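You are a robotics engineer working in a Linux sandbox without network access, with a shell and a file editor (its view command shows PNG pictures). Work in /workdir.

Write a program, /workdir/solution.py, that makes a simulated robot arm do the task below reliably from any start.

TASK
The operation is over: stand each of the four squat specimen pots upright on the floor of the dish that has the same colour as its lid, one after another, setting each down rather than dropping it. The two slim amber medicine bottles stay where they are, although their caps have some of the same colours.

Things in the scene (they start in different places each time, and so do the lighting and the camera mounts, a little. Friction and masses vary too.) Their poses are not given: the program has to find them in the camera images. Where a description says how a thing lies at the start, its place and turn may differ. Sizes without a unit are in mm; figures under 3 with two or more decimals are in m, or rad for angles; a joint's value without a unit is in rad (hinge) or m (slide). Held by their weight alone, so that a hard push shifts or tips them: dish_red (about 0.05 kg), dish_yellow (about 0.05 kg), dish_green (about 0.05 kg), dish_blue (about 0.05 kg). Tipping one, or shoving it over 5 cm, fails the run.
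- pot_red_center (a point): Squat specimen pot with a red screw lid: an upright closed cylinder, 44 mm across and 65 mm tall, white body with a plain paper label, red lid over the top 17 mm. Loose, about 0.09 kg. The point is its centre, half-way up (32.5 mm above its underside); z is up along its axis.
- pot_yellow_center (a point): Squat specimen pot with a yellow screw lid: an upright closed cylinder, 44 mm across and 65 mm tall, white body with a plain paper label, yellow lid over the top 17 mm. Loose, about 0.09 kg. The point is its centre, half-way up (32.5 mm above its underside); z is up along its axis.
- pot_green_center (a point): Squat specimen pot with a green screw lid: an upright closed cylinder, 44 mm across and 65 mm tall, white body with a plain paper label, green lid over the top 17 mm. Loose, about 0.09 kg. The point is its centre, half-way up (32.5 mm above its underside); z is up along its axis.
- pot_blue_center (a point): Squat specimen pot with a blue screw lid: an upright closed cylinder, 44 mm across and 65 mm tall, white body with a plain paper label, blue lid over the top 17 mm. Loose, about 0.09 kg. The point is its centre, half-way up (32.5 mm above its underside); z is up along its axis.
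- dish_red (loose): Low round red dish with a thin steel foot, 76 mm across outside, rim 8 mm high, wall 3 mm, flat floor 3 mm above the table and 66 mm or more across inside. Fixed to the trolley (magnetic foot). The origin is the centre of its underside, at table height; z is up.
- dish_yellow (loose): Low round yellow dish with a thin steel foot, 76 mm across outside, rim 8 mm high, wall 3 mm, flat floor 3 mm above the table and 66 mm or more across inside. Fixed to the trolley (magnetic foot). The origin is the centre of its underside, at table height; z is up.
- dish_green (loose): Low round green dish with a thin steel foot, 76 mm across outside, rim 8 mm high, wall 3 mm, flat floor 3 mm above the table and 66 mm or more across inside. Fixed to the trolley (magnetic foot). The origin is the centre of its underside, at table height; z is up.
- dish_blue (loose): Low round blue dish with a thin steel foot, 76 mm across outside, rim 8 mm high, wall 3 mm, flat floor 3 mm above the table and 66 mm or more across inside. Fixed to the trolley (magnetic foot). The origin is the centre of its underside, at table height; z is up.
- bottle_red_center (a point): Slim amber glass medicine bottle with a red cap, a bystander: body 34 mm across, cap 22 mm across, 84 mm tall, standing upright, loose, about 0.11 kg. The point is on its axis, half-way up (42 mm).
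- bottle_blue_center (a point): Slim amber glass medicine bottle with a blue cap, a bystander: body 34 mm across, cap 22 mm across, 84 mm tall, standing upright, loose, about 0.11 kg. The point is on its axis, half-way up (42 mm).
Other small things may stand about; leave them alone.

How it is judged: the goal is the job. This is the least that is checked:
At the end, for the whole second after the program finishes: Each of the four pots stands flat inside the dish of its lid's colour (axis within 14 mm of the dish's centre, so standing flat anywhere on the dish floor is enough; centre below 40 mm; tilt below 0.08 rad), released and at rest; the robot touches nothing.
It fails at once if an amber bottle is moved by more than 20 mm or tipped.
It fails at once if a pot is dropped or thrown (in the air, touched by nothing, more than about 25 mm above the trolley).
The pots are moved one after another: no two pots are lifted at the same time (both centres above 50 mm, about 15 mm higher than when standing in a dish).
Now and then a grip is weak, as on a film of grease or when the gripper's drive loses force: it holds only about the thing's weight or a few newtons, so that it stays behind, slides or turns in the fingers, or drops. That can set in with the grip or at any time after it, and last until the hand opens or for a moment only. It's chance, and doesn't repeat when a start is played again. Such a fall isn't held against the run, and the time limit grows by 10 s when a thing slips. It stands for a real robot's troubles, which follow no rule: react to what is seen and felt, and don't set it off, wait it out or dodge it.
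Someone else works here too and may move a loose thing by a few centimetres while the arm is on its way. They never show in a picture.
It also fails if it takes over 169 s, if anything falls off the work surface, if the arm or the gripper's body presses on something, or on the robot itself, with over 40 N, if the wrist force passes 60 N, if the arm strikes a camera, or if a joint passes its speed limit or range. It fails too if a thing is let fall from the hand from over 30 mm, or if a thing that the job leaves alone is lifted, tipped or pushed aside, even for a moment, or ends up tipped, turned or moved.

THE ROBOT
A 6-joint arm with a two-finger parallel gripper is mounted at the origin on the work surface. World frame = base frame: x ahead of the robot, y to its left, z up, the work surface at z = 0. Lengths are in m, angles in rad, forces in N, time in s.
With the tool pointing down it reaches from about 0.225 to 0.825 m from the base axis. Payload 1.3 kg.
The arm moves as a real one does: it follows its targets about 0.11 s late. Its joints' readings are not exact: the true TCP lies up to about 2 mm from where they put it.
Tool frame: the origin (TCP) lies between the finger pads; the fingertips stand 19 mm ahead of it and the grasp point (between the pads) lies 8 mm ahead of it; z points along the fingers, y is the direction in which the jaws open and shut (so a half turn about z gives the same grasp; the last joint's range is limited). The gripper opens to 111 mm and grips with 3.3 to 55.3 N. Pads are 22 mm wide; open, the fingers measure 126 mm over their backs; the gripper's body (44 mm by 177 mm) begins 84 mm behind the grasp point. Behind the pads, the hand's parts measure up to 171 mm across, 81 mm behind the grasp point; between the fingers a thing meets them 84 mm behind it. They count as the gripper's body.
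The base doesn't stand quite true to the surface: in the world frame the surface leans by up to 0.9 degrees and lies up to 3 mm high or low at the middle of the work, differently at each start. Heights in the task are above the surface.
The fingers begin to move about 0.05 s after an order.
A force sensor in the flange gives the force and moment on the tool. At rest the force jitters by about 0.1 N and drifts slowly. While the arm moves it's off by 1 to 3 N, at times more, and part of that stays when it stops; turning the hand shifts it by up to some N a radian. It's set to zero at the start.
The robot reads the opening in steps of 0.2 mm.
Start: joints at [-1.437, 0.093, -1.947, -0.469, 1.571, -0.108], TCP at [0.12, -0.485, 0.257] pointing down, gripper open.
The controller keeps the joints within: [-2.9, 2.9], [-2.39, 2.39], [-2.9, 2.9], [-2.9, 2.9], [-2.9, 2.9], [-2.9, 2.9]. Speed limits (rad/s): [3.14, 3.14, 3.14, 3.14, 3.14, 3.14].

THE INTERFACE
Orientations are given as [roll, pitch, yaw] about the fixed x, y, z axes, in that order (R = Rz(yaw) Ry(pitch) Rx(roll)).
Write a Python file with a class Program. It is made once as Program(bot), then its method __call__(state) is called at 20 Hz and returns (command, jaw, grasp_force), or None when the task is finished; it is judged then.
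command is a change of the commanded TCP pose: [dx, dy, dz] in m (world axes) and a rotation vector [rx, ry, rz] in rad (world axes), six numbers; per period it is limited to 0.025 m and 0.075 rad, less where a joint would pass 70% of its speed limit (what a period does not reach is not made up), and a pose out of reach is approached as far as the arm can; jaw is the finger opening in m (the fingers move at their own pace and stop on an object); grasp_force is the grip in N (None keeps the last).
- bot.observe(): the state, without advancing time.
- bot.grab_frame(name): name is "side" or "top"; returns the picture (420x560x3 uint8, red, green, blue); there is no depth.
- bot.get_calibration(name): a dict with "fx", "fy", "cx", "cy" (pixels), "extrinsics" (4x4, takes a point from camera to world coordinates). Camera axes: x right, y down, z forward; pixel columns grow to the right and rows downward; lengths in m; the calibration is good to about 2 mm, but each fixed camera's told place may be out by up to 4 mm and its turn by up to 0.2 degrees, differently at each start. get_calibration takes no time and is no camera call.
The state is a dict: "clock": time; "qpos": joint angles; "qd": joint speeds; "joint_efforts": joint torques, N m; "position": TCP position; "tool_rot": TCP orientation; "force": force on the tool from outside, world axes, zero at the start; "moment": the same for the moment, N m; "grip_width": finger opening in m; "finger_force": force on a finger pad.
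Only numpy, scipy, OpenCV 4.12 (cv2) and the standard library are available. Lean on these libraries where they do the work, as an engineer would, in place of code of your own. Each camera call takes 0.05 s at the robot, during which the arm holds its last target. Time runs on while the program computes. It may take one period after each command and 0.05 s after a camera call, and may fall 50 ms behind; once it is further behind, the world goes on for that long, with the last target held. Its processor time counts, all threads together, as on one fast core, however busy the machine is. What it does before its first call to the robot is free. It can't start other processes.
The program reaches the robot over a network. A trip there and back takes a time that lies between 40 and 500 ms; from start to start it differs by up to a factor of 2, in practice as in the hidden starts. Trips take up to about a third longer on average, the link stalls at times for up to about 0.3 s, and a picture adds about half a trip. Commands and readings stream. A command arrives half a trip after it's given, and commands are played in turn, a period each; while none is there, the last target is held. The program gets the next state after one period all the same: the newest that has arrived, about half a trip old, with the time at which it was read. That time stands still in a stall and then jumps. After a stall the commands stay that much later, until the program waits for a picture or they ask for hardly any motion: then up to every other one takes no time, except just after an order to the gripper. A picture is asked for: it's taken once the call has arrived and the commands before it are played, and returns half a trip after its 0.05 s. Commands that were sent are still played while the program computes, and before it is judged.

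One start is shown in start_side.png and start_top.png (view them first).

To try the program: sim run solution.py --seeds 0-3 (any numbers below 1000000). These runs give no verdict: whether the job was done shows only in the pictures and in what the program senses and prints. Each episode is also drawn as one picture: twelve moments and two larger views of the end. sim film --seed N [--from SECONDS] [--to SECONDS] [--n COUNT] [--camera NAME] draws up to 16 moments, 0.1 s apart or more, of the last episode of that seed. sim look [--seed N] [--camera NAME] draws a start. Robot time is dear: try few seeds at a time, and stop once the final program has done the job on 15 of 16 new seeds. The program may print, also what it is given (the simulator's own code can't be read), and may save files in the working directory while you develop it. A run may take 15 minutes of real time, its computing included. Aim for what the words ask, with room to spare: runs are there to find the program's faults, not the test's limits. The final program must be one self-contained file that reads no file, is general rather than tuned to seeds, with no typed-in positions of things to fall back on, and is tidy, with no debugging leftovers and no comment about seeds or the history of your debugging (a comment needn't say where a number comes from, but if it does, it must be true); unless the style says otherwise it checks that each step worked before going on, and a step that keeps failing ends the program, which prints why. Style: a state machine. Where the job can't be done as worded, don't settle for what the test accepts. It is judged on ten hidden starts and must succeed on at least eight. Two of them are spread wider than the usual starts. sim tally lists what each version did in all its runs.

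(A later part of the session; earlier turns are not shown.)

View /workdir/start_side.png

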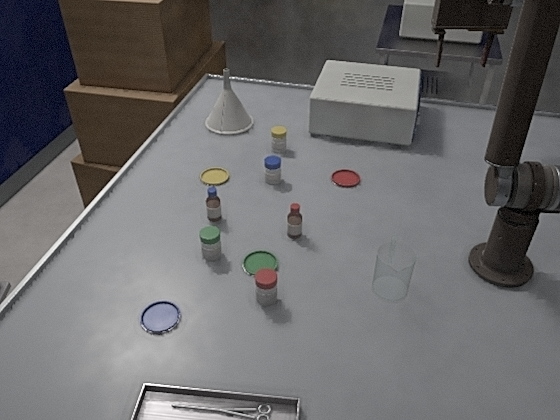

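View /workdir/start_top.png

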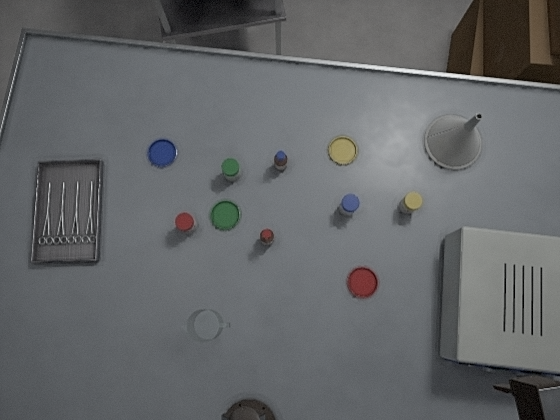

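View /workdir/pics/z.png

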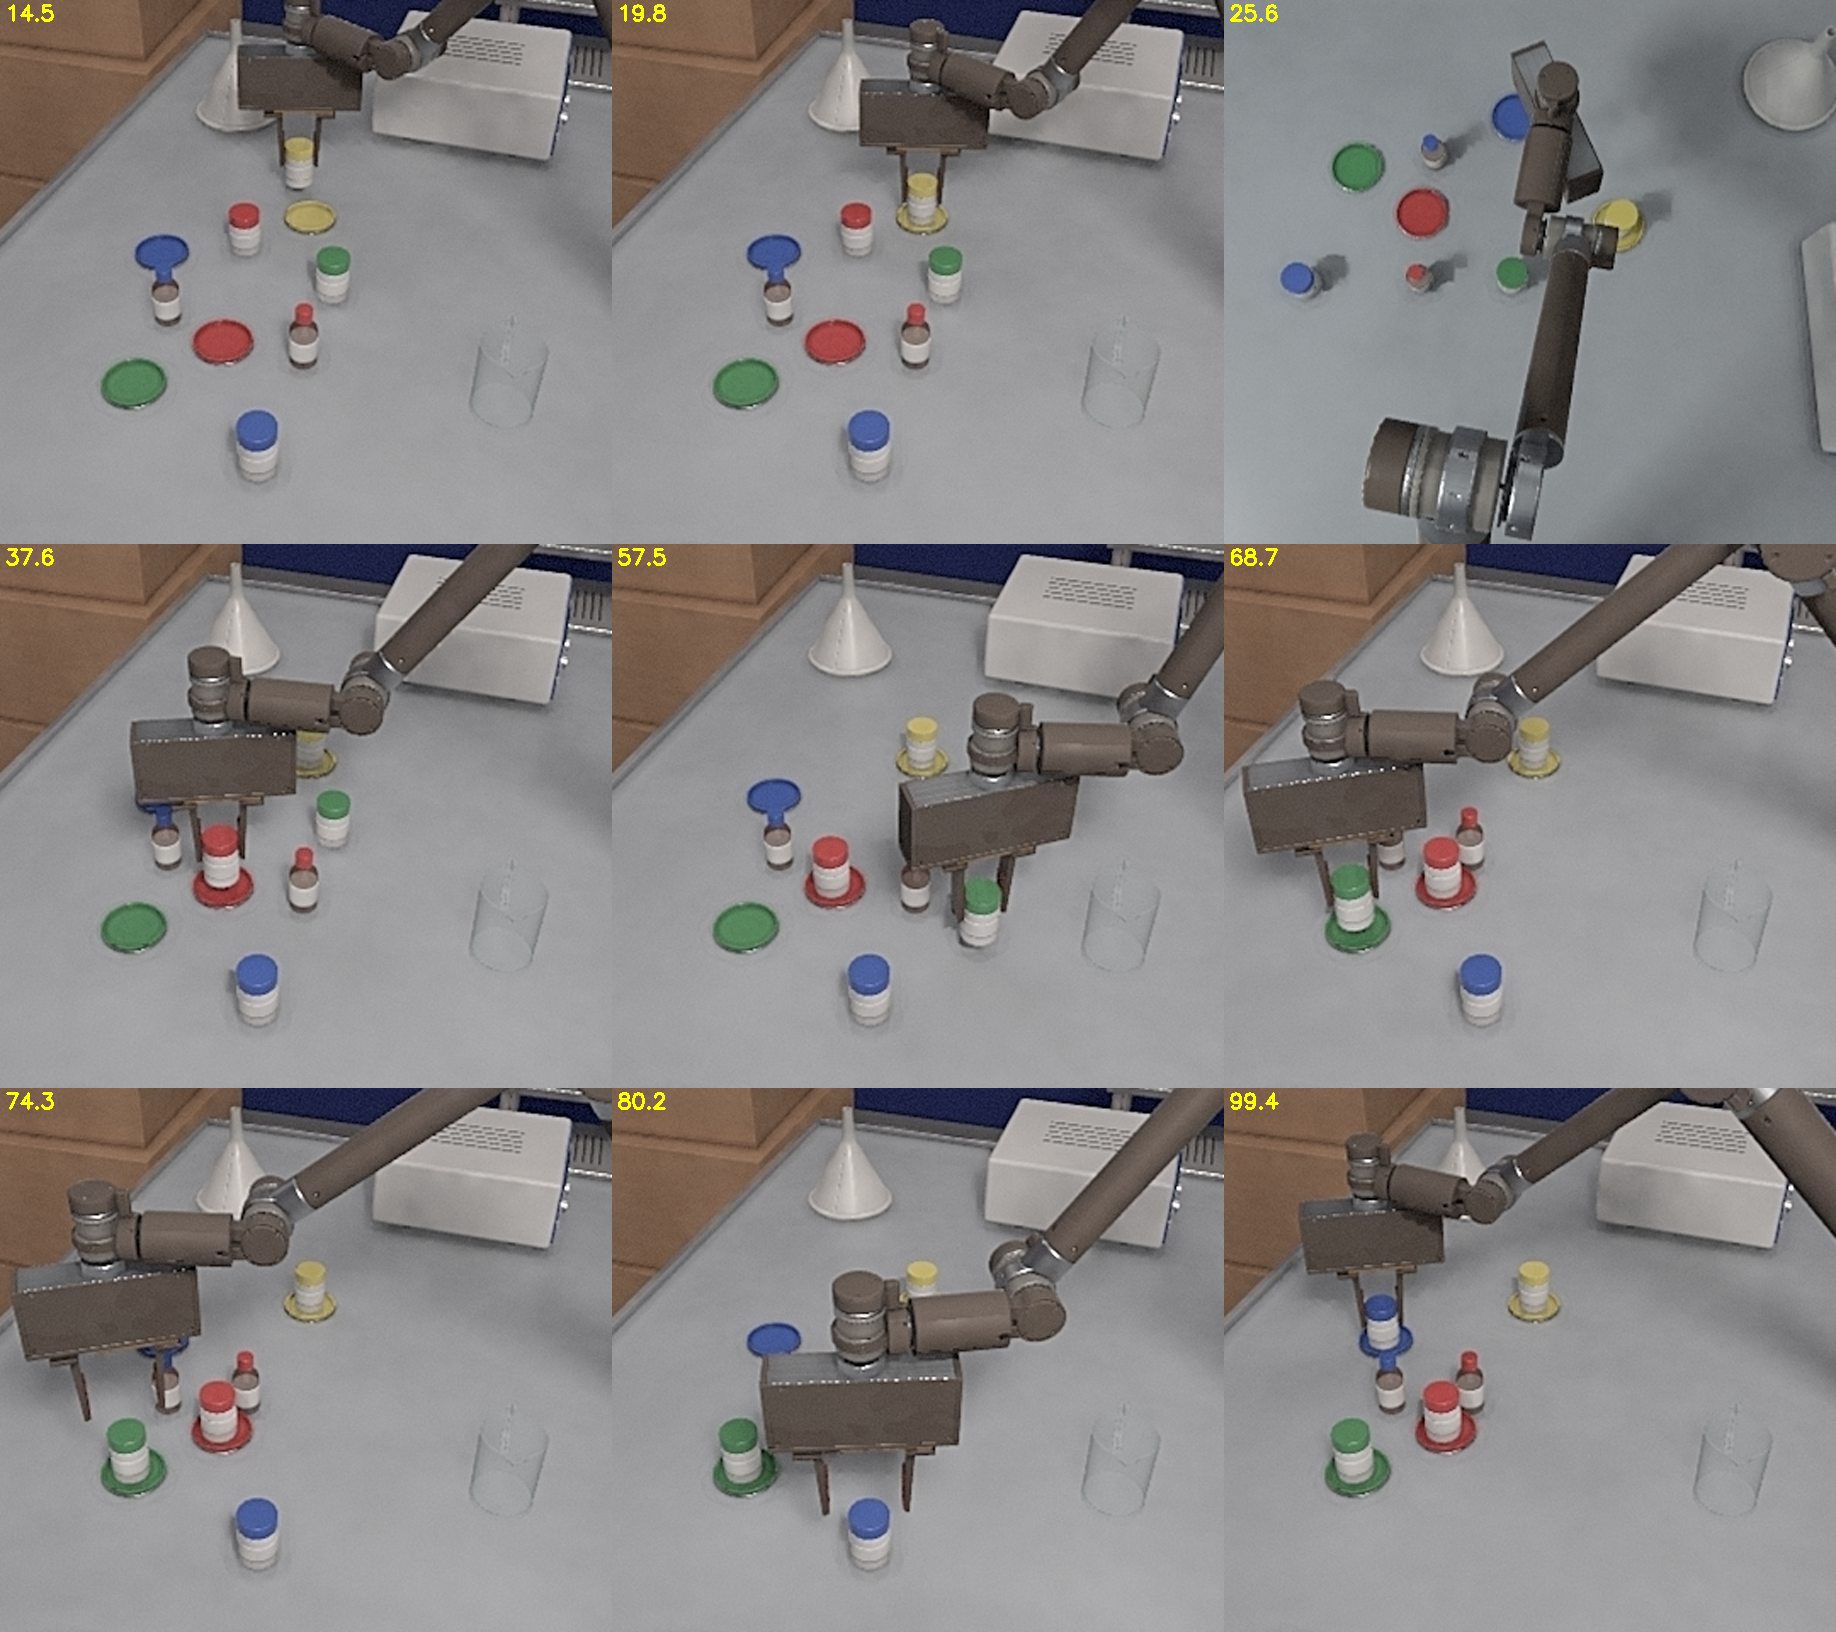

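```bash
cd /workdir; python3 - <<'E'
import pickle,numpy as np
np.set_printoptions(precision=4,suppress=True,linewidth=200)
d=pickle.load(open('/workdir/data/run_255838.pk','rb'))
q=np.array([s['qpos'] for s,_,_ in d['log']]);p=np.array([s['position'] for s,_,_ in d['log']])
r=p[:,0]*np.cos(q[:,0])+p[:,1]*np.sin(q[:,0]);l=-p[:,0]*np.sin(q[:,0])+p[:,1]*np.cos(q[:,0])
print(l.mean(),l.std(),q.min(0),q.max(0))
a=q[:,1];b=a-q[:,2];c=b+q[:,3]
A=np.vstack([np.c_[np.sin(a),np.sin(b),np.sin(c),np.cos(c),0*a],np.c_[np.cos(a),np.cos(b),np.cos(c),-np.sin(c),0*a+1]])
x,res,*_=np.linalg.lstsq(A,np.r_[r,p[:,2]],rcond=None);print(x,np.sqrt(res/len(A)))
E
```

```text
0.05347297229433198 0.0005822207664694685 [-1.439   0.0866 -2.5477 -1.248   1.5527 -0.1076] [ 0.4616  0.8693 -1.3024 -0.4089  1.5871  1.6688]
[0.4106 0.3373 0.1582 0.2048 0.206 ] [0.]
```

```bash
cd /workdir; cat > solution.py <<'E'
"""Stand each specimen pot in the dish that has the colour of its lid.

Lids, caps and dishes are found by matching the visible parts of their outlines in the two cameras.
A pot is gripped from above, carried low around the other things, centred over its dish by sight and
lowered until the wrist feels the floor. Every state of the machine (class Program) is a generator
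that yields one robot command per period and returns the next state.
"""
from dataclasses import dataclass
from itertools import product

import cv2
import numpy as np
from scipy import ndimage, sparse
from scipy.optimize import least_squares
from scipy.sparse.csgraph import dijkstra
from scipy.spatial.transform import Rotation

PERIOD = 0.05
HUES = {"red": 25.0, "yellow": 92.0, "green": 146.0, "blue": 285.0}  # CIELAB, degrees
BOTTLE_COLOURS = ("red", "blue")
DISH_FLOOR = 0.003

# The robot.
REACH = (0.225, 0.825)
WRIST_RANGE = 2.6
SHOULDER_HEIGHT, UPPER_ARM, WRIST_LINK, TOOL_LENGTH = 0.206, 0.411, 0.158, 0.205
HAND_HALF_LENGTH = 0.089
FINGER_THICKNESS = 0.008
LOAD_RADIUS = 0.033     # a pot and the fingers round it
JAW_OPEN = 0.074
GRIP_FORCE = 15.0

# Heights of the TCP above the surface.
GRASP_HEIGHT = 0.059
PEEK_HEIGHT = 0.098     # fingertips just above a pot
HOVER_HEIGHT = 0.122    # fingertips above a bottle
TRAVEL_HEIGHT = 0.190

# Heights of a carried pot's underside above the surface.
LOW_CARRY = 0.031       # clear of the dishes; a pot that falls is not dragged by the fingers
HIGH_CARRY = 0.110      # clear of the bottles

TRAVEL_SPEED = 0.30
CARRY_SPEED = 0.13
LEG_LENGTH = 0.22       # a carried pot is looked at about this often
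TOUCH_FORCE = 3.0
BUMP_FORCE = 8.0

SLIP = 0.006            # shift of a lid in the hand, across the line of sight, that is a slip
CENTRED = 0.005         # a held pot is released only this near the centre of its dish
PLACED = 0.007          # a released pot further off centre is placed again
MAX_TRIES = 5


@dataclass(frozen=True)
class Shape:
    """An upright thing: its overall radius and the coloured cylinder by which it is found."""
    kind: str
    radius: float
    colour_radius: float
    colour_low: float
    height: float

    @property
    def colour_middle(self):
        return (self.colour_low + self.height) / 2


DISH = Shape("dish", 0.038, 0.037, 0.003, 0.008)
POT = Shape("pot", 0.022, 0.022, 0.048, 0.065)
BOTTLE = Shape("bottle", 0.017, 0.011, 0.068, 0.084)


@dataclass(eq=False)
class Thing:
    shape: Shape
    colour: str
    xy: np.ndarray = None
    height: float = 0.0     # of its underside above the surface
    seen: bool = False      # in the latest pictures

    def __str__(self):
        return f"{self.colour} {self.shape.kind}"


@dataclass
class Match:
    """A place for a thing, with the shares of its outline that are in view and that are found."""
    xy: np.ndarray
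    in_view: float
    found: float

    def good(self, share=0.25, quality=0.6):
        return self.found > max(share, quality * self.in_view)


class GiveUp(Exception):
    """The job cannot be carried on; the message says why."""


def distance(a, b=0.0):
    return np.linalg.norm(np.subtract(a, b), axis=-1)


def square_grid(centre, half_width, step):
    ticks = np.arange(-half_width, half_width + step / 2, step)
    return centre + np.stack(np.meshgrid(ticks, ticks), axis=-1).reshape(-1, 2)


def jaw_axis(yaw):
    return np.array([np.sin(yaw), -np.cos(yaw)])


def cylinder(foot, radius, low, high):
    """Points round the two ends of an upright cylinder."""
    angles = np.linspace(0, 2 * np.pi, 48, endpoint=False)
    ring = radius * np.stack([np.cos(angles), np.sin(angles)], axis=1)
    return foot + np.vstack([np.insert(ring, 2, z, axis=1) for z in (low, high)])


def robot_parts(state):
    """Convex point sets that roughly enclose the two fingers, and the hand and arm above them."""
    tcp, (q1, q2) = np.array(state["position"]), state["qpos"][:2]
    tool = Rotation.from_euler("xyz", state["tool_rot"])
    half_gap = state["grip_width"] / 2
    outward = np.array([np.cos(q1), np.sin(q1), 0.0])
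    shoulder = np.array([0, 0, SHOULDER_HEIGHT])
    elbow = shoulder + UPPER_ARM * (np.sin(q2) * outward + [0, 0, np.cos(q2)])
    flange = tcp + [0, 0, TOOL_LENGTH]
    wrist = flange - WRIST_LINK * outward

    def box(*ranges):
        return tcp + tool.apply(list(product(*ranges)))

    def link(*ends):
        return np.vstack([cylinder(centre, radius, -half, half) for centre, radius, half in ends])

    fingers = [box((-0.011, 0.011), (side * half_gap, side * (half_gap + FINGER_THICKNESS)),
                   (-0.075, 0.019)) for side in (-1, 1)]
    overhead = [box((-0.024, 0.024), (-HAND_HALF_LENGTH, HAND_HALF_LENGTH), (-0.165, -0.072)),
                link((flange, 0.035, 0.05)),
                link((flange, 0.035, 0.02), (wrist, 0.065, 0.03)),
                link((wrist, 0.05, 0.02), (elbow, 0.08, 0.04)),
                link((elbow, 0.09, 0.05), (shoulder, 0.09, 0.05))]
    return fingers, overhead


# ---------------------------------------------------------------------------------------- vision

class Camera:
    """A pinhole camera and its newest picture."""
    OUTLINE_POINTS = 48

    def __init__(self, calibration):
        self.focal = np.array([calibration["fx"], calibration["fy"]])
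        self.centre = np.array([calibration["cx"], calibration["cy"]])
        extrinsics = np.asarray(calibration["extrinsics"])
        self.axes, self.origin = extrinsics[:3, :3], extrinsics[:3, 3]
        self.lightness = None
        self.colours = {}
        self.robot = [], []

    def corrected(self, correction):
        """Axes and origin after a shift and a turn, given as six numbers."""
        turn = Rotation.from_rotvec(correction[3:]).as_matrix()
        return turn @ self.axes, self.origin + correction[:3]

    def project(self, points, pose=None):
        axes, origin = pose or (self.axes, self.origin)
        local = (points - origin) @ axes
        return local[..., :2] / local[..., 2:] * self.focal + self.centre

    def back_project(self, pixels, z):
        rays = np.insert((pixels - self.centre) / self.focal, 2, 1.0, axis=-1) @ self.axes.T
        return self.origin[:2] + rays[..., :2] * (z - self.origin[2]) / rays[..., 2:]

    def load(self, picture, state):
        """Rate every pixel from 0 to 1 for each of the four colours, and note where the robot is."""
        lab = cv2.cvtColor(picture.astype(np.float32) / 255, cv2.COLOR_RGB2Lab)
        self.lightness, a, b = cv2.split(lab)
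        a -= np.median(a[::8, ::8])
        b -= np.median(b[::8, ::8])
        for colour, hue in HUES.items():
            cos, sin = float(np.cos(np.radians(hue))), float(np.sin(np.radians(hue)))
            chroma = a * cos + b * sin - np.abs(a * sin - b * cos) * 1.2
            self.colours[colour] = np.clip((chroma - 3) / 17, 0, 1)
        self.robot = robot_parts(state)

    def hull(self, points):
        return cv2.convexHull(self.project(points).astype(np.float32))[:, 0]

    def paint(self, mask, points, margin=0):
        """Mark the silhouette of a convex solid, widened by some pixels."""
        polygon = np.round(self.hull(points) * 16).astype(np.int32)
        cv2.fillConvexPoly(mask, polygon, 1, shift=4)
        if margin:
            cv2.polylines(mask, [polygon], True, 1, 2 * margin, shift=4)

    def probes(self, shape, foot):
        """Pixels just inside and outside the coloured part's outline, relative to its middle."""
        polygon = self.hull(cylinder(foot, shape.colour_radius, shape.colour_low, shape.height))
        polygon = np.vstack([polygon, polygon[0]]) - self.project(foot + [0, 0, shape.colour_middle])
        along = np.append(0, np.cumsum(distance(polygon[1:], polygon[:-1])))
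        marks = np.linspace(0, along[-1], self.OUTLINE_POINTS, endpoint=False)
        points = np.column_stack([np.interp(marks, along, axis) for axis in polygon.T])
        normals = (np.roll(points, 1, axis=0) - np.roll(points, -1, axis=0))[:, ::-1] * [1, -1]
        normals *= (np.sign((normals * points).sum(axis=1)) / distance(normals))[:, None]
        return points - 1.2 * normals, points + 1.2 * normals

    def match(self, thing, feet, hidden):
        """The shares of the outline in view and found, for each of some places of the underside."""
        middles = self.project(feet + [0, 0, thing.shape.colour_middle])[:, None]
        inside, outside = ((middles + probe).astype(np.float32)
                           for probe in self.probes(thing.shape, feet.mean(axis=0)))
        field = self.colours[thing.colour]
        contrast = (cv2.remap(field, inside, None, cv2.INTER_LINEAR)
                    - cv2.remap(field, outside, None, cv2.INTER_LINEAR))
        in_view = 1 - cv2.remap(hidden, inside, None, cv2.INTER_LINEAR, borderValue=1.0)
        return in_view, contrast


class Scene:
    """What is known of the surface and of the things on it."""

    def __init__(self, bot):
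        self.cameras = {name: Camera(bot.get_calibration(name)) for name in ("side", "top")}
        self.dishes = {colour: Thing(DISH, colour) for colour in HUES}
        self.pots = {colour: Thing(POT, colour) for colour in HUES}
        bottles = [Thing(BOTTLE, colour) for colour in BOTTLE_COLOURS]
        self.things = [*self.dishes.values(), *self.pots.values(), *bottles]
        self.plane = np.zeros(3)  # height at self.middle, slope along x, slope along y
        self.middle = np.zeros(2)

    def surface(self, xy):
        return self.plane[0] + (xy - self.middle) @ self.plane[1:]

    def above(self, xy, height):
        return np.concatenate([xy, np.asarray(self.surface(xy) + height)[..., None]], axis=-1)

    def floor_at(self, xy):
        in_dish = any(distance(xy, dish.xy) < DISH.radius for dish in self.dishes.values())
        return DISH_FLOOR if in_dish else 0.0

    def tall_things(self, but):
        return [thing for thing in self.things if thing.shape is not DISH and thing is not but]

    def off_centre(self, colour):
        return distance(self.pots[colour].xy, self.dishes[colour].xy)

    def hidden(self, camera, thing, near):
        """Where the thing's outline cannot show: behind something, or on its own colour."""
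        mask = np.zeros_like(camera.lightness)
        fingers, overhead = camera.robot
        upright = list(fingers)
        for other in self.things:
            if other is thing or other.xy is None:
                continue
            foot, shape = self.above(other.xy, other.height), other.shape
            if other.colour == thing.colour:
                camera.paint(mask, cylinder(foot, shape.colour_radius, shape.colour_low, shape.height), 2)
            if shape is not DISH:
                upright.append(cylinder(foot, shape.radius, 0.0, shape.height))
        depth = np.inf if thing.shape is DISH else distance(near, camera.origin[:2]) - 0.012
        in_front = [part for part in upright
                    if distance(part.mean(axis=0)[:2], camera.origin[:2]) < depth]
        for part in overhead + in_front:
            camera.paint(mask, part, 1)
        return mask

    def best_of(self, thing, places, views, masks):
        """The match of the best of some places, told as the view that shows most of it has it."""
        feet = self.above(places, thing.height)
        in_view, contrast = np.stack([self.cameras[view].match(thing, feet, mask)
                                      for view, mask in zip(views, masks)], axis=1)
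        return in_view, in_view * contrast

    def locate(self, thing, near, span, views):
        """The best match for a thing within span of a place."""
        masks = [self.hidden(self.cameras[view], thing, near) for view in views]
        places = square_grid(near, span, 0.002)
        _, found = self.best_of(thing, places, views, masks)
        rough = places[np.argmax((np.maximum(found.mean(axis=2), 0) ** 2).sum(axis=0))]
        # The same parts of the outline count for all the fine places, lest the mask pull on the fit.
        places = square_grid(rough, 0.004, 0.0004)
        feet = self.above(places, thing.height)
        in_view, contrast = np.stack([self.cameras[view].match(thing, feet, mask)
                                      for view, mask in zip(views, masks)], axis=1)
        in_view = in_view[:, len(places) // 2]
        found = (contrast * in_view[:, None]).mean(axis=2)
        best = np.argmax((np.maximum(found, 0) ** 2).sum(axis=0))
        view = np.argmax(found[:, best])
        return Match(places[best], in_view[view].mean(), found[view, best])

    def search(self, thing):
        """The best match for a thing anywhere within reach in the top picture, or None."""
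        top = self.cameras["top"]
        pixels = np.argwhere(top.colours[thing.colour] > 0.3)[:, ::-1]
        places = top.back_project(pixels, thing.shape.colour_middle)
        places = places[(distance(places) > REACH[0]) & (distance(places) < REACH[1])][:20000]
        if not len(places):
            return None
        mask = self.hidden(top, thing, top.origin[:2])
        in_view, contrast = top.match(thing, self.above(places, 0.0), mask)
        return self.locate(thing, places[np.argmax((in_view * contrast).sum(axis=1))], 0.006, ["top"])

    def survey(self):
        """Find everything from scratch; the things that could not be found."""
        for thing in self.things:
            thing.xy = None
        for thing in self.things:
            match = self.search(thing)
            thing.seen = bool(match and match.good(quality=0.45))
            thing.xy = match.xy if thing.seen else None
        missing = [thing for thing in self.things if not thing.seen]
        if not missing:
            self.adjust()
        return missing

    def adjust(self):
        """Fit the surface, the camera errors and the things' places to both pictures together."""
        places = np.array([thing.xy for thing in self.things])
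        heights = np.array([thing.shape.colour_middle for thing in self.things])
        self.middle = places.mean(axis=0)
        sightings = []
        for view, camera in self.cameras.items():
            matches = [self.locate(thing, thing.xy, 0.024, [view]) for thing in self.things]
            pixels = camera.project(self.above(np.array([match.xy for match in matches]), heights))
            weights = np.array([[4 * match.found ** 2 * match.good()] for match in matches])
            sightings.append((camera, pixels, weights))
        spread = np.array([0.002, 0.008, 0.008] + 2 * ([0.0025] * 3 + [0.002] * 3))

        def unpack(unknowns):
            errors = unknowns[:15] * spread
            return errors[:3], errors[3:].reshape(2, 6), places + unknowns[15:].reshape(-1, 2) / 1000

        def residuals(unknowns):
            plane, corrections, xy = unpack(unknowns)
            points = np.column_stack([xy, plane[0] + (xy - self.middle) @ plane[1:] + heights])
            misses = [(camera.project(points, camera.corrected(correction)) - pixels) * weights
                      for (camera, pixels, weights), correction in zip(sightings, corrections)]
            return np.concatenate([np.ravel(misses), unknowns[:15]])

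        fit = least_squares(residuals, np.zeros(15 + places.size), loss="soft_l1", f_scale=2.0,
                            ftol=1e-5)
        self.plane, corrections, places = unpack(fit.x)
        for camera, correction in zip(self.cameras.values(), corrections):
            camera.axes, camera.origin = camera.corrected(correction)
        for thing, xy in zip(self.things, places):
            thing.xy = xy

    def track(self, thing, views):
        """Follow a standing thing. It keeps its place unless it is clearly seen at another."""
        match = self.locate(thing, thing.xy, 0.004, views)
        thing.seen = match.good()
        if not match.good(share=0.45):
            elsewhere = self.locate(thing, thing.xy, 0.09, views)
            if elsewhere.good(share=max(0.4, match.found + 0.15), quality=0.65):
                match, thing.seen = elsewhere, True
        if thing.seen and (match.found > 0.6 or distance(match.xy, thing.xy) > 0.003):
            thing.xy = match.xy
        if thing.shape is POT:
            thing.height = self.floor_at(thing.xy)


# -------------------------------------------------------------------------------------- planning

class FloorPlan:
    """A grid over the work area that knows the clutter and plans routes for a carried pot."""
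    CELL = 0.005
    SAFE_GAP = 0.012

    def __init__(self, scene):
        self.scene = scene
        places = np.array([thing.xy for thing in scene.things])
        self.corner, end = places.min(axis=0) - 0.26, places.max(axis=0) + 0.26
        ticks = [np.arange(low, high, self.CELL) for low, high in zip(self.corner, end)]
        self.cells = np.stack(np.meshgrid(*ticks, indexing="ij"), axis=-1)
        self.clutter_distance = self.find_clutter()

    def find_clutter(self):
        """Each cell's distance from sharp edges in the top picture that no known thing explains."""
        top = self.scene.cameras["top"]
        smooth = cv2.GaussianBlur(top.lightness, (0, 0), 1.0)
        edges = np.hypot(*np.gradient(smooth)) > 1.3
        surround = cv2.medianBlur((smooth * 2.55).astype(np.uint8), 61) / 2.55
        dim = cv2.dilate(smooth, np.ones((5, 5))) < surround + 4
        known, shadows = np.zeros((2, *smooth.shape), np.uint8)
        for thing in self.scene.things:
            foot, shape = self.scene.above(thing.xy, 0.0), thing.shape
            top.paint(known, cylinder(foot, shape.radius + 0.016, 0.0, shape.height))
            top.paint(shadows, cylinder(foot, shape.radius + 1.3 * shape.height, 0.0, 0.0))
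        edges &= (known == 0) & ~(dim & (shadows > 0))
        _, labels, stats, _ = cv2.connectedComponentsWithStats(edges.astype(np.uint8))
        edges &= stats[labels, cv2.CC_STAT_AREA] > 25
        pixels = top.project(self.scene.above(self.cells, 0.0)).astype(np.float32)
        clutter = cv2.remap(edges.astype(np.float32), pixels, None, cv2.INTER_LINEAR, borderValue=1.0)
        return ndimage.distance_transform_edt(clutter < 0.2) * self.CELL

    def index(self, xy):
        index = np.round((xy - self.corner) / self.CELL).astype(int)
        return tuple(np.clip(index, 0, np.array(self.cells.shape[:2]) - 1).T)

    @staticmethod
    def gap(points, things):
        """Distance from each point to the nearest side of any of the things."""
        return np.min([distance(points, thing.xy) - thing.shape.radius for thing in things], axis=0)

    def choose_yaw(self, xy, pot):
        """A turn of the hand that keeps it clear of things and lets the side camera see the lid."""
        sight = xy - self.scene.cameras["side"].origin[:2]
        best_view = np.arctan2(sight[1], sight[0])
        yaws = best_view + np.radians(np.arange(-65, 66, 5))
        yaws = yaws[np.abs(yaws - np.arctan2(xy[1], xy[0])) < WRIST_RANGE]

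        def cost(yaw):
            ends = np.outer([-1, 1], jaw_axis(yaw))
            fingers = xy + ends * (JAW_OPEN + FINGER_THICKNESS) / 2
            finger_gap = self.gap(fingers, self.scene.tall_things(pot)).min() - 0.010
            hand_gap = self.clutter_distance[self.index(xy + ends * HAND_HALF_LENGTH)].min()
            return ((yaw - best_view) ** 2 + 4 * max(0, 1 - finger_gap / 0.022) ** 2
                    + 1.5 * max(0, 1 - hand_gap / 0.05) ** 2)

        return min(yaws, key=cost)

    def route(self, pot, start, goal):
        """A smooth route that keeps well away from things, and the height to carry the pot at."""
        tall = self.scene.tall_things(pot)
        others = [dish for dish in self.scene.dishes.values() if dish.colour != pot.colour]
        tall_gap = self.gap(self.cells, tall) - LOAD_RADIUS
        radii = distance(self.cells)
        cost = (1 + 15 * np.clip(1 - tall_gap / 0.06, 0, None) ** 2
                + 200 * (tall_gap < self.SAFE_GAP + self.CELL)
                + 6 * np.clip(1 - (self.gap(self.cells, others) - POT.radius) / 0.015, 0, 1)
                + 30 * np.clip(1 - self.clutter_distance / 0.10, 0, None) ** 2
                + 300 * (self.clutter_distance < 0.05)
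                + 500 * ((radii < REACH[0] + 0.05) | (radii > REACH[1] - 0.04)))
        route = np.vstack([start, self.cheapest(cost, start, goal)[1:-1], goal])
        padded = np.pad(route, ((12, 12), (0, 0)), mode="reflect", reflect_type="odd")
        route = ndimage.gaussian_filter1d(padded, 2.0, axis=0)[12:-12]
        gaps = self.gap(route, tall) - LOAD_RADIUS
        passable = gaps.min() > min(self.SAFE_GAP, gaps[0] - 0.002, gaps[-1] - 0.002)
        return route, LOW_CARRY if passable else HIGH_CARRY

    def cheapest(self, cost, start, goal):
        """The cells of the cheapest way across a cost map."""
        numbers = np.arange(cost.size).reshape(cost.shape)
        inner, flat = numbers[2:-2, 2:-2].ravel(), cost.ravel()
        steps = np.array([(1, 0), (0, 1), (1, 1), (1, -1), (2, 1), (2, -1), (1, 2), (1, -2)])
        sources = np.tile(inner, len(steps))
        targets = sources + np.repeat(steps @ [cost.shape[1], 1], len(inner))
        weights = (flat[sources] + flat[targets]) * np.repeat(distance(steps), len(inner))
        graph = sparse.csr_matrix((weights, (sources, targets)), shape=(cost.size, cost.size))
        _, previous = dijkstra(graph, directed=False, indices=numbers[self.index(goal)],
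                               return_predecessors=True)
        way = [numbers[self.index(start)]]
        while previous[way[-1]] >= 0:
            way.append(previous[way[-1]])
        return self.cells.reshape(-1, 2)[way]

    def first_leg(self, route):
        """The route up to its next stop: now and then over bare surface, and just short of the dish."""
        along = np.append(0, np.cumsum(distance(route[1:], route[:-1])))
        bare = self.gap(route, self.scene.dishes.values()) > POT.radius + 0.006
        stops = np.flatnonzero(bare & (along > 0.04))
        if not len(stops):
            return route
        length = along[stops[-1]] / np.ceil(along[stops[-1]] / LEG_LENGTH)
        return route[:stops[np.argmin(np.abs(along[stops] - length))] + 1]


# ---------------------------------------------------------------------------------------- motion

class Arm:
    """Motions of the arm and the gripper, as generators of commands."""
    LAG = 0.15

    def __init__(self):
        self.state = None
        self.trip = 0.3  # network round trip, measured at every picture
        self.jaw = JAW_OPEN
        self.position = self.rotation = None  # where the commands sent so far lead

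    @property
    def clock(self):
        return self.state["clock"]

    @property
    def delay(self):
        """Time from giving a command to sensing its effect."""
        return self.trip + self.LAG

    @property
    def yaw(self):
        return self.rotation.as_euler("xyz")[2]

    def adopt_readings(self):
        self.position = np.array(self.state["position"])
        self.rotation = Rotation.from_euler("xyz", self.state["tool_rot"])

    def step(self, position, rotation):
        turn = (rotation * self.rotation.inv()).as_rotvec()
        command = np.concatenate([position - self.position, turn])
        self.position, self.rotation = position, rotation
        return command, self.jaw, GRIP_FORCE

    def hold(self, seconds):
        end = self.clock + seconds
        while self.clock < end:
            yield np.zeros(6), self.jaw, GRIP_FORCE

    def settle(self):
        """Wait until the commands have been played and the arm stands still."""
        yield from self.hold(self.delay + 0.1)
        deadline = self.clock + 1.5
        while self.clock < deadline and np.abs(self.state["qd"]).max() > 0.02:
            yield from self.hold(PERIOD / 2)

    def follow(self, points, yaw, speed, stop=None):
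        """Go along a polyline, easing in and out and turning to yaw. False if stop() cut it short."""
        points = np.vstack([self.position, points])
        along = np.append(0, np.cumsum(distance(points[1:], points[:-1]) + 1e-9))
        start = self.rotation
        turn = (Rotation.from_euler("xyz", [np.pi, 0, yaw]) * start.inv()).as_rotvec()
        periods = int(np.ceil(max(along[-1] / speed, distance(turn) / 0.9) / PERIOD))
        pace = np.convolve(np.ones(periods), np.hanning(np.clip(periods, 3, 9) + 2)[1:-1])
        for share in np.cumsum(pace) / pace.sum():
            if stop and stop():
                return False
            position = np.array([np.interp(share * along[-1], along, axis) for axis in points.T])
            yield self.step(position, Rotation.from_rotvec(share * turn) * start)
        return True

    def move(self, position, speed, stop=None):
        return (yield from self.follow([position], self.yaw, speed, stop))

    def rise_to(self, z, speed=0.2):
        if z > self.position[2] + 0.002:
            yield from self.move(np.append(self.position[:2], z), speed)

    def travel(self, goal, yaw, z):
        """Swing round the base at height z or higher, then go down to the goal."""
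        yield from self.rise_to(z)
        ends = np.array([self.position, [*goal[:2], max(z, goal[2])]])
        polar = np.column_stack([distance(ends[:, :2]), np.arctan2(ends[:, 1], ends[:, 0]), ends[:, 2]])
        radius, angle, height = np.linspace(*polar, 30).T
        arc = np.column_stack([radius * np.cos(angle), radius * np.sin(angle), height])
        yield from self.follow(arc, yaw, TRAVEL_SPEED)
        yield from self.move(goal, 0.2)

    def pressed(self, limit):
        """A test of whether the tool is pushed up by more than limit, compared with now."""
        rest = self.state["force"][2]
        return lambda: self.state["force"][2] - rest > limit

    def set_jaw(self, opening):
        """Open or shut the fingers and wait until they have stopped."""
        self.jaw = opening
        start = self.clock
        width = self.state["grip_width"]
        while (self.clock < start + self.delay + 0.6
               and abs(self.state["grip_width"] - width) < 0.001):
            yield from self.hold(PERIOD / 2)
        while self.clock < start + 4.0 and abs(self.state["grip_width"] - width) > 0.0005:
            width = self.state["grip_width"]
            yield from self.hold(0.12)

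    def holds_pot(self):
        return abs(self.state["grip_width"] - 2 * POT.radius) < 0.005


# --------------------------------------------------------------------------------- state machine

class Program:
    def __init__(self, bot):
        cv2.setNumThreads(1)
        cv2.cvtColor(np.zeros((1, 1, 3), np.float32), cv2.COLOR_RGB2Lab)  # builds OpenCV's tables
        self.bot = bot
        self.arm = Arm()
        self.scene = Scene(bot)
        self.plan = None
        self.home = None
        self.tries = {}
        self.pot = self.dish = None
        self.hang = None        # height of the TCP above the held pot's underside
        self.offset = None      # where the held pot is seen, relative to the TCP
        self.commands = self.run()

    def __call__(self, state):
        self.arm.state = state
        return next(self.commands, None)

    def run(self):
        state = self.survey
        try:
            while state:
                state = yield from state()
        except GiveUp as reason:
            self.report(f"Stopped: {reason}.")

    # Helpers of the states.

    def report(self, text):
        print(f"{self.arm.clock:6.1f} s  {text}")

    def count_try(self, step, limit=MAX_TRIES):
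        self.tries[step] = self.tries.get(step, 0) + 1
        if self.tries[step] > limit:
            raise GiveUp(f"could not {step} in {limit} tries")

    def photograph(self, views):
        for view in views:
            before = self.bot.observe()["clock"]
            picture = self.bot.grab_frame(view)
            self.arm.state = self.bot.observe()
            trip = np.clip((self.arm.clock - before - PERIOD) / 1.5, 0.05, 0.7)
            self.arm.trip += 0.4 * (trip - self.arm.trip)
            self.scene.cameras[view].load(picture, self.arm.state)

    def look(self, views, holding=False):
        """Let the arm come to rest, take pictures and follow all the things."""
        yield from self.arm.hold(0.25)
        self.photograph(views)
        if holding:
            self.sight_held_pot()
        for thing in sorted(self.scene.things, key=lambda thing: thing is not self.pot):
            if not (holding and thing is self.pot):
                before = thing.xy
                self.scene.track(thing, views)
                if distance(before, thing.xy) > 0.012:
                    self.report(f"The {thing} has moved {distance(before, thing.xy) * 1000:.0f} mm.")

    def sight_held_pot(self):
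        """Find the pot in the hand, taking it to hang as it did when it was gripped."""
        pot, tcp = self.pot, self.arm.state["position"]
        pot.height = tcp[2] - self.scene.surface(tcp[:2]) - self.hang
        match = self.scene.locate(pot, tcp[:2], 0.06, ["side"])
        pot.seen = match.good()
        pot.xy = match.xy if pot.seen else tcp[:2] + self.offset

    def slip(self):
        """How far the lid is seen from its place in the hand, across the line of sight."""
        shift = np.append(self.pot.xy - self.arm.state["position"][:2] - self.offset, 0)
        sight = self.scene.above(self.pot.xy, POT.height) - self.scene.cameras["side"].origin
        return distance(np.cross(shift, sight)) / distance(sight)

    def check_load(self, views):
        """Look at the carried pot; None if all is well, else the state that deals with it."""
        yield from self.look(views, holding=True)
        if not self.arm.holds_pot():
            self.report(f"The {self.pot} has left the hand.")
            return self.release
        if self.slip() > SLIP:
            self.report(f"The {self.pot} has slipped in the fingers.")
            return self.put_aside
        return None

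    def touch_down(self):
        """Lower the held pot until it rests on something; whether the wrist felt that."""
        arm = self.arm
        touching = arm.pressed(TOUCH_FORCE)
        rest = self.scene.above(arm.position[:2], self.scene.floor_at(self.pot.xy) + self.hang)
        for height, speed in ((0.004, 0.04), (-0.009, 0.003 / arm.delay), (-0.009, 0.003 / arm.delay)):
            if not (yield from arm.move(rest + [0, 0, height], speed, stop=touching)):
                yield from arm.settle()
                if touching():
                    break
        else:
            yield from arm.settle()
        felt = touching()
        yield from arm.rise_to(arm.state["position"][2] - 0.001, 0.02)
        return felt

    # The states.

    def survey(self):
        """Find all the things, the surface and the clutter."""
        self.count_try("find every pot, dish and bottle", 3)
        self.photograph(["side", "top"])
        missing = self.scene.survey()
        if missing:
            self.report("Not found: " + ", ".join(map(str, missing)))
            return self.survey
        self.plan = FloorPlan(self.scene)
        yield from self.arm.settle()
        self.arm.adopt_readings()
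        self.home = self.arm.position, self.arm.yaw
        return self.choose

    def choose(self):
        """Take the nearest pot whose dish is free, best one that can be carried low."""
        scene, plan = self.scene, self.plan
        waiting = [pot for pot in scene.pots.values() if scene.off_centre(pot.colour) > PLACED]
        if not waiting:
            return self.inspect
        waiting.sort(key=lambda pot: distance(pot.xy, self.arm.position[:2]))
        free = [pot for pot in waiting
                if plan.gap(scene.dishes[pot.colour].xy, scene.tall_things(pot)) > LOAD_RADIUS]
        easy = (pot for pot in free
                if plan.route(pot, pot.xy, scene.dishes[pot.colour].xy)[1] == LOW_CARRY)
        self.pot = next(easy, (free or waiting)[0])
        self.dish = scene.dishes[self.pot.colour]
        self.count_try(f"stand the {self.pot} in its dish")
        self.report(f"Fetching the {self.pot}.")
        yield from self.arm.hold(PERIOD / 2)
        return self.approach

    def approach(self):
        """Go over the pot and look at it again."""
        arm, pot = self.arm, self.pot
        self.count_try(f"get over the {pot}", 12)
        goal = self.scene.above(pot.xy, HOVER_HEIGHT)
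        yaw = self.plan.choose_yaw(pot.xy, pot)
        if distance(goal[:2], arm.position[:2]) > 0.09:
            yield from arm.travel(goal, yaw, self.scene.surface(pot.xy) + TRAVEL_HEIGHT)
        else:
            yield from arm.rise_to(goal[2])
            yield from arm.follow([goal], yaw, 0.15)
        yield from self.look(["top", "side"])
        if not pot.seen:
            return self.inspect
        return self.approach if distance(pot.xy, goal[:2]) > 0.006 else self.descend

    def descend(self):
        """Lower the open fingers round the pot, with a last look just above its lid."""
        arm, pot = self.arm, self.pot
        xy = pot.xy
        yield from arm.move(self.scene.above(xy, pot.height + PEEK_HEIGHT), 0.08)
        yield from self.look(["side"])
        if not pot.seen or distance(pot.xy, xy) > 0.006:
            return self.approach
        bumped = arm.pressed(BUMP_FORCE)
        yield from arm.move(self.scene.above(xy, pot.height + GRASP_HEIGHT), 0.04, stop=bumped)
        yield from arm.settle()
        if bumped():
            self.report("The fingers met something on the way down.")
            return self.withdraw
        return self.grasp

    def grasp(self):
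        """Shut the fingers and note how the pot sits between them."""
        arm, pot = self.arm, self.pot
        yield from arm.set_jaw(0.0)
        tcp = arm.state["position"]
        self.hang = tcp[2] - self.scene.surface(tcp[:2]) - pot.height
        self.offset = np.zeros(2)
        yield from self.look(["side"], holding=True)
        self.offset = pot.xy - tcp[:2]
        if not arm.holds_pot() or distance(self.offset) > 0.015:
            self.report(f"The {pot} is not squarely in the hand.")
            return self.release
        return self.lift

    def lift(self):
        """Raise the pot a little and see that it has come along."""
        yield from self.arm.rise_to(self.scene.surface(self.pot.xy) + LOW_CARRY + self.hang, 0.06)
        return (yield from self.check_load(["top", "side"])) or self.carry

    def carry(self):
        """Take the pot one leg of the way to its dish."""
        arm, plan = self.arm, self.plan
        self.count_try(f"carry the {self.pot} to its dish", 25)
        route, height = plan.route(self.pot, arm.position[:2] + self.offset, self.dish.xy)
        if height == LOW_CARRY:
            route = plan.first_leg(route)
        points = self.scene.above(route - self.offset, height + self.hang)
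        yield from arm.rise_to(points[0, 2], 0.1)
        yaw = plan.choose_yaw(route[-1], self.pot)
        yield from arm.follow(points, yaw, CARRY_SPEED, stop=lambda: not arm.holds_pot())
        trouble = yield from self.check_load(["side"])
        arrived = distance(route[-1], self.dish.xy) < 0.008
        return trouble or (self.set_down if arrived else self.carry)

    def set_down(self):
        """Centre the pot over its dish, lower it to the floor and see that it is centred there."""
        arm, pot = self.arm, self.pot
        place = (arm.position[:2] + self.offset + pot.xy) / 2
        yield from arm.move(arm.position + [*(self.dish.xy - place), 0], 0.04)
        felt = yield from self.touch_down()
        yield from self.look(["side"], holding=True)
        if felt and arm.holds_pot() and self.scene.off_centre(pot.colour) > CENTRED:
            self.count_try(f"centre the {pot} in its dish")
            self.report(f"The {pot} is off centre.")
            self.offset = pot.xy - arm.state["position"][:2]
            return self.lift
        return self.release

    def put_aside(self):
        """Stand a slipping pot down, so as to take a fresh grip."""
        self.pot.xy = self.arm.position[:2] + self.offset
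        yield from self.touch_down()
        return self.release

    def release(self):
        """Open the fingers."""
        yield from self.arm.set_jaw(JAW_OPEN)
        if self.arm.state["grip_width"] < JAW_OPEN - 0.008:
            self.count_try("open the gripper")
            return self.release
        self.pot.height = self.scene.floor_at(self.pot.xy)
        return self.withdraw

    def withdraw(self):
        """Rise clear of the pot and see where it stands."""
        arm = self.arm
        yield from arm.rise_to(self.scene.surface(arm.position[:2]) + HOVER_HEIGHT, 0.1)
        yield from self.look(["side"])
        return self.choose if self.pot.seen else self.inspect

    def inspect(self):
        """Move the arm out of the way and check the whole scene with both cameras."""
        arm, scene = self.arm, self.scene
        self.count_try("see all four pots standing in their dishes")
        yield from arm.travel(*self.home, scene.surface(arm.position[:2]) + TRAVEL_HEIGHT)
        yield from self.look(["top", "side"])
        lost = [thing for thing in scene.things if not thing.seen]
        if lost:
            self.report("Not seen standing: " + ", ".join(map(str, lost)))
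            return self.inspect
        if any(scene.off_centre(colour) > PLACED for colour in HUES):
            return self.choose
        self.report("Done. Off centre: "
                    + ", ".join(f"{c} {scene.off_centre(c) * 1000:.1f} mm" for c in HUES))
        return None
E
python3 - <<'E'
s=open('/workdir/solution.py').read()
a=s.index('    def best_of(');b=s.index('    def search(')
s=s[:a]+'''    def locate(self, thing, near, span, views):
        """The best match for a thing within span of a place, rated by the view that shows it best."""
        cameras = [self.cameras[view] for view in views]
        masks = [self.hidden(camera, thing, near) for camera in cameras]
        for half_width, step in ((span, 0.002), (0.004, 0.0004)):
            places = square_grid(near, half_width, step)
            feet = self.above(places, thing.height)
            in_view, contrast = np.stack([camera.probe(thing, feet, mask)
                                          for camera, mask in zip(cameras, masks)], axis=1)
            if step < 0.001:  # count the same parts of the outline, lest the mask pull on the fit
                in_view[:] = in_view[:, [len(places) // 2]]
            found = (in_view * contrast).mean(axis=2)
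            best = np.argmax((np.maximum(found, 0) ** 2).sum(axis=0))
            near = places[best]
        view = np.argmax(found[:, best])
        return Match(near, in_view[view, best].mean(), found[view, best])

'''+s[b:]
s=s.replace('''    def match(self, thing, feet, hidden):
        """The shares of the outline in view and found, for each of some places of the underside."""''','''    def probe(self, thing, feet, hidden):
        """Visibility and colour contrast round the outline, for each of some places of the thing."""''').replace('top.match(','top.probe(').replace('def probes(','def outline(').replace('self.probes(','self.outline(').replace('middles + probe)','middles + ring)').replace('for probe in','for ring in')
open('/workdir/solution.py','w').write(s)
E
cat > t2.py <<'E'
# replay of recorded pictures through the tracker
import pickle,sys,time,cv2,numpy as np
import solution as S
np.set_printoptions(precision=1,suppress=True)
d=pickle.load(open('data/run_%s.pk'%sys.argv[1],'rb'))
class B:
    def get_calibration(s,n): return d['cal'][n]
sc=S.Scene(B())
ck=np.array([s['clock'] for s,_,_ in d['log']])
st=lambda c:d['log'][min(np.searchsorted(ck,c),len(ck)-1)][0]
for c,v,p in d['pics'][:2]: sc.cameras[v].load(p,st(c))
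t=time.time();print(sc.survey(),sc.plane*1e3,time.time()-t)
for th in sc.things: print(th,th.xy*1e3,*['%s %.2f/%.2f'%((m.xy-th.xy)*1e3,m.found,m.in_view) for m in [sc.locate(th,th.xy,.008,[v]) for v in('side','top')]])
views=[];o=[];held=None
for c,v,p in d['pics'][2:]:
    s=st(c);sc.cameras[v].load(p,s);views.append(v)
    if v=='top':continue
    t=time.time();tcp=s['position'];m=[]
    if abs(s['grip_width']-.044)<.005:
        if held is None: held=min(sc.pots.values(),key=lambda p:S.distance(p.xy,tcp[:2]));hang=tcp[2]-sc.surface(tcp[:2])-held.height
        held.height=tcp[2]-sc.surface(tcp[:2])-hang;mm=sc.locate(held,tcp[:2],.06,['side']);held.xy=mm.xy
        m.append('HELD %s %.2f/%.2f miss %s'%((mm.xy-tcp[:2])*1e3,mm.found,mm.in_view,(sc.dishes[held.colour].xy-mm.xy)*1e3))
    else: held=None
    for th in sc.things:
        if th is held:continue
        old=th.xy;mm=sc.locate(th,th.xy,.004,views);sc.track(th,views)
        if not th.seen and mm.in_view>.3 or S.distance(old,th.xy)>.002: m.append('%s %s %.2f/%.2f'%(th,(th.xy-old)*1e3 if th.seen else '-',mm.found,mm.in_view))
    print('%.1f %.2f'%(c,time.time()-t),m)
    if len(sys.argv)>2 and any(abs(c-float(x))<.6 for x in sys.argv[2:]):
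        for v in views:
            cam=sc.cameras[v];mk=sc.hidden(cam,sc.dishes['red'],None);pp=[x for x in d['pics'] if x[1]==v and x[0]<=c][-1][2][...,::-1].copy()
            cv2.drawContours(pp,cv2.findContours(mk.astype(np.uint8),1,1)[0],-1,(255,0,255));o.append(pp)
    views=[]
print([(c,round(sc.off_centre(c)*1e3,1)) for c in S.HUES])
if o:
    while len(o)%3:o.append(o[0]*0)
    cv2.imwrite('pics/z.png',np.vstack([np.hstack(o[i:i+3]) for i in range(0,len(o),3)]))
E
python3 t2.py 255838 26 57.5 78.4 47.4
```

View /workdir/pics/z.png

```text
[] [ 0.4 -3.7 10.7] 0.2736032009124756
red dish [566.5 125.1] [0.  0.4] 0.75/1.00 [ 0.  -1.2] 0.66/1.00
yellow dish [ 541.1 -166.2] [0.4 0.4] 0.74/1.00 [-0.8 -0.8] 0.66/1.00
green dish [640.3 223. ] [-0.4  0.4] 0.73/1.00 [ 0.  -0.4] 0.71/1.00
blue dish [714.9 -19.4] [0.4 0.8] 0.61/0.75 [ 0.  -0.4] 0.71/1.00
red pot [608.5 -69.2] [ 0.  -0.4] 0.86/1.00 [0.4 0. ] 0.83/1.00
yellow pot [ 597.5 -266. ] [0.4 0. ] 0.72/1.00 [ 0.  -0.4] 0.73/1.00
green pot [463.1  -9.8] [ 0.  -0.4] 0.74/1.00 [0.  0.4] 0.73/1.00
blue pot [462.1 289.5] [ 0.  -0.4] 0.78/1.00 [0.  0.8] 0.80/1.00
red bottle [462.4 122.5] [0.  0.4] 0.78/1.00 [0. 0.] 0.79/1.00
blue bottle [651.1 103. ] [ 0. -2.] 0.40/0.46 [0.4 0. ] 0.77/1.00
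5.7 0.17 []
7.3 0.13 []
10.7 0.13 ['HELD [0.8 0.8] 0.69/1.00 miss [-56.7  99.5]']
12.6 0.13 ['HELD [0.8 0.8] 0.69/1.00 miss [-57.4  99.3]']
14.5 0.11 ['HELD [ 1.2 -3.6] 0.69/1.00 miss [-37.5  65.2]']
16.5 0.11 ['HELD [ 2.  -0.4] 0.71/1.00 miss [-1.1 -0.9]']
19.8 0.11 ['HELD [ 1.6 -1.2] 0.69/0.99 miss [-0.4  3.2]']
22.1 0.10 []
26.0 0.14 []
27.7 0.08 []
31.1 0.10 ['HELD [2.  1.6] 0.74/1.00 miss [-44.1 194.4]']
33.0 0.13 ['HELD [1.2 1.2] 0.72/1.00 miss [-43.6 193.8]']
35.6 0.19 ['HELD [ 2.8 -0.4] 0.73/1.00 miss [ 7.9 68.5]']
37.6 0.22 ['HELD [1.2 1.6] 0.73/1.00 miss [ 1.3 -0.1]']
41.0 0.22 ['HELD [2.4 0. ] 0.48/0.70 miss [-2.8  1.4]']
43.4 0.20 ['yellow pot - 0.24/0.38']
47.4 0.23 ['yellow pot - 0.15/0.30']
49.0 0.18 ['yellow dish - 0.36/0.61']
52.5 0.19 ['HELD [2.4 0.4] 0.70/1.00 miss [174.5 233.4]']
54.4 0.21 ['HELD [2.  0.8] 0.72/1.00 miss [174.8 233.3]', 'yellow dish - 0.24/0.45']
57.5 0.16 ['HELD [2.8 0. ] 0.60/1.00 miss [264.4  59.8]']
60.6 0.23 ['HELD [ 2.4 -1.6] 0.71/1.00 miss [124.1 183.7]', 'red bottle [ 82.4 -49.6] 0.00/1.00']
63.6 0.18 ['HELD [1.6 2.8] 0.68/1.00 miss [-41.7 174.5]', 'red bottle [8.  1.2] 0.77/1.00']
66.6 0.17 ['HELD [1.6 1.6] 0.70/1.00 miss [-62.5  37.5]']
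68.7 0.21 ['HELD [1.6 2. ] 0.66/0.96 miss [ 0.4 -1.6]']
71.9 0.23 ['HELD [0.8 2.4] 0.46/0.68 miss [-1.8 -0.1]']
74.3 0.21 []
78.3 0.32 []
80.2 0.29 []
83.5 0.30 ['HELD [2.8 1.2] 0.81/1.00 miss [ 250.1 -309.2]']
85.4 0.29 ['HELD [2.4 1.2] 0.82/1.00 miss [ 250.5 -309.7]']
88.4 0.20 ['HELD [2.4 2.4] 0.83/1.00 miss [ 291.9 -173.2]']
91.7 0.19 ['HELD [2.4 2.4] 0.81/1.00 miss [202.4 -64.5]']
94.3 0.12 ['HELD [1.6 0.4] 0.83/1.00 miss [69.4  5.1]']
96.3 0.15 ['HELD [1.2 0.4] 0.80/1.00 miss [1.6 0.2]']
99.4 0.14 ['HELD [1.2 2. ] 0.68/0.85 miss [-0.7 -2.9]']
101.8 0.14 []
105.9 0.16 ['blue pot [ 1.2 -2.4] 0.69/0.83']
107.5 0.15 []
110.9 0.16 ['HELD [0.8 4.4] 0.67/0.98 miss [-2.7  1.7]']
112.8 0.15 ['HELD [0.4 5.2] 0.68/1.00 miss [-2.7  0.9]']
114.1 0.15 ['HELD [1.6 2.8] 0.68/1.00 miss [ 1.4 -4.8]']
117.9 0.16 ['HELD [0.4 3.6] 0.53/0.80 miss [ 0.3 -4.6]']
120.2 0.16 []
124.7 0.17 []
[('red', np.float64(2.4)), ('yellow', np.float64(4.6)), ('green', np.float64(1.8)), ('blue', np.float64(2.1))]
```

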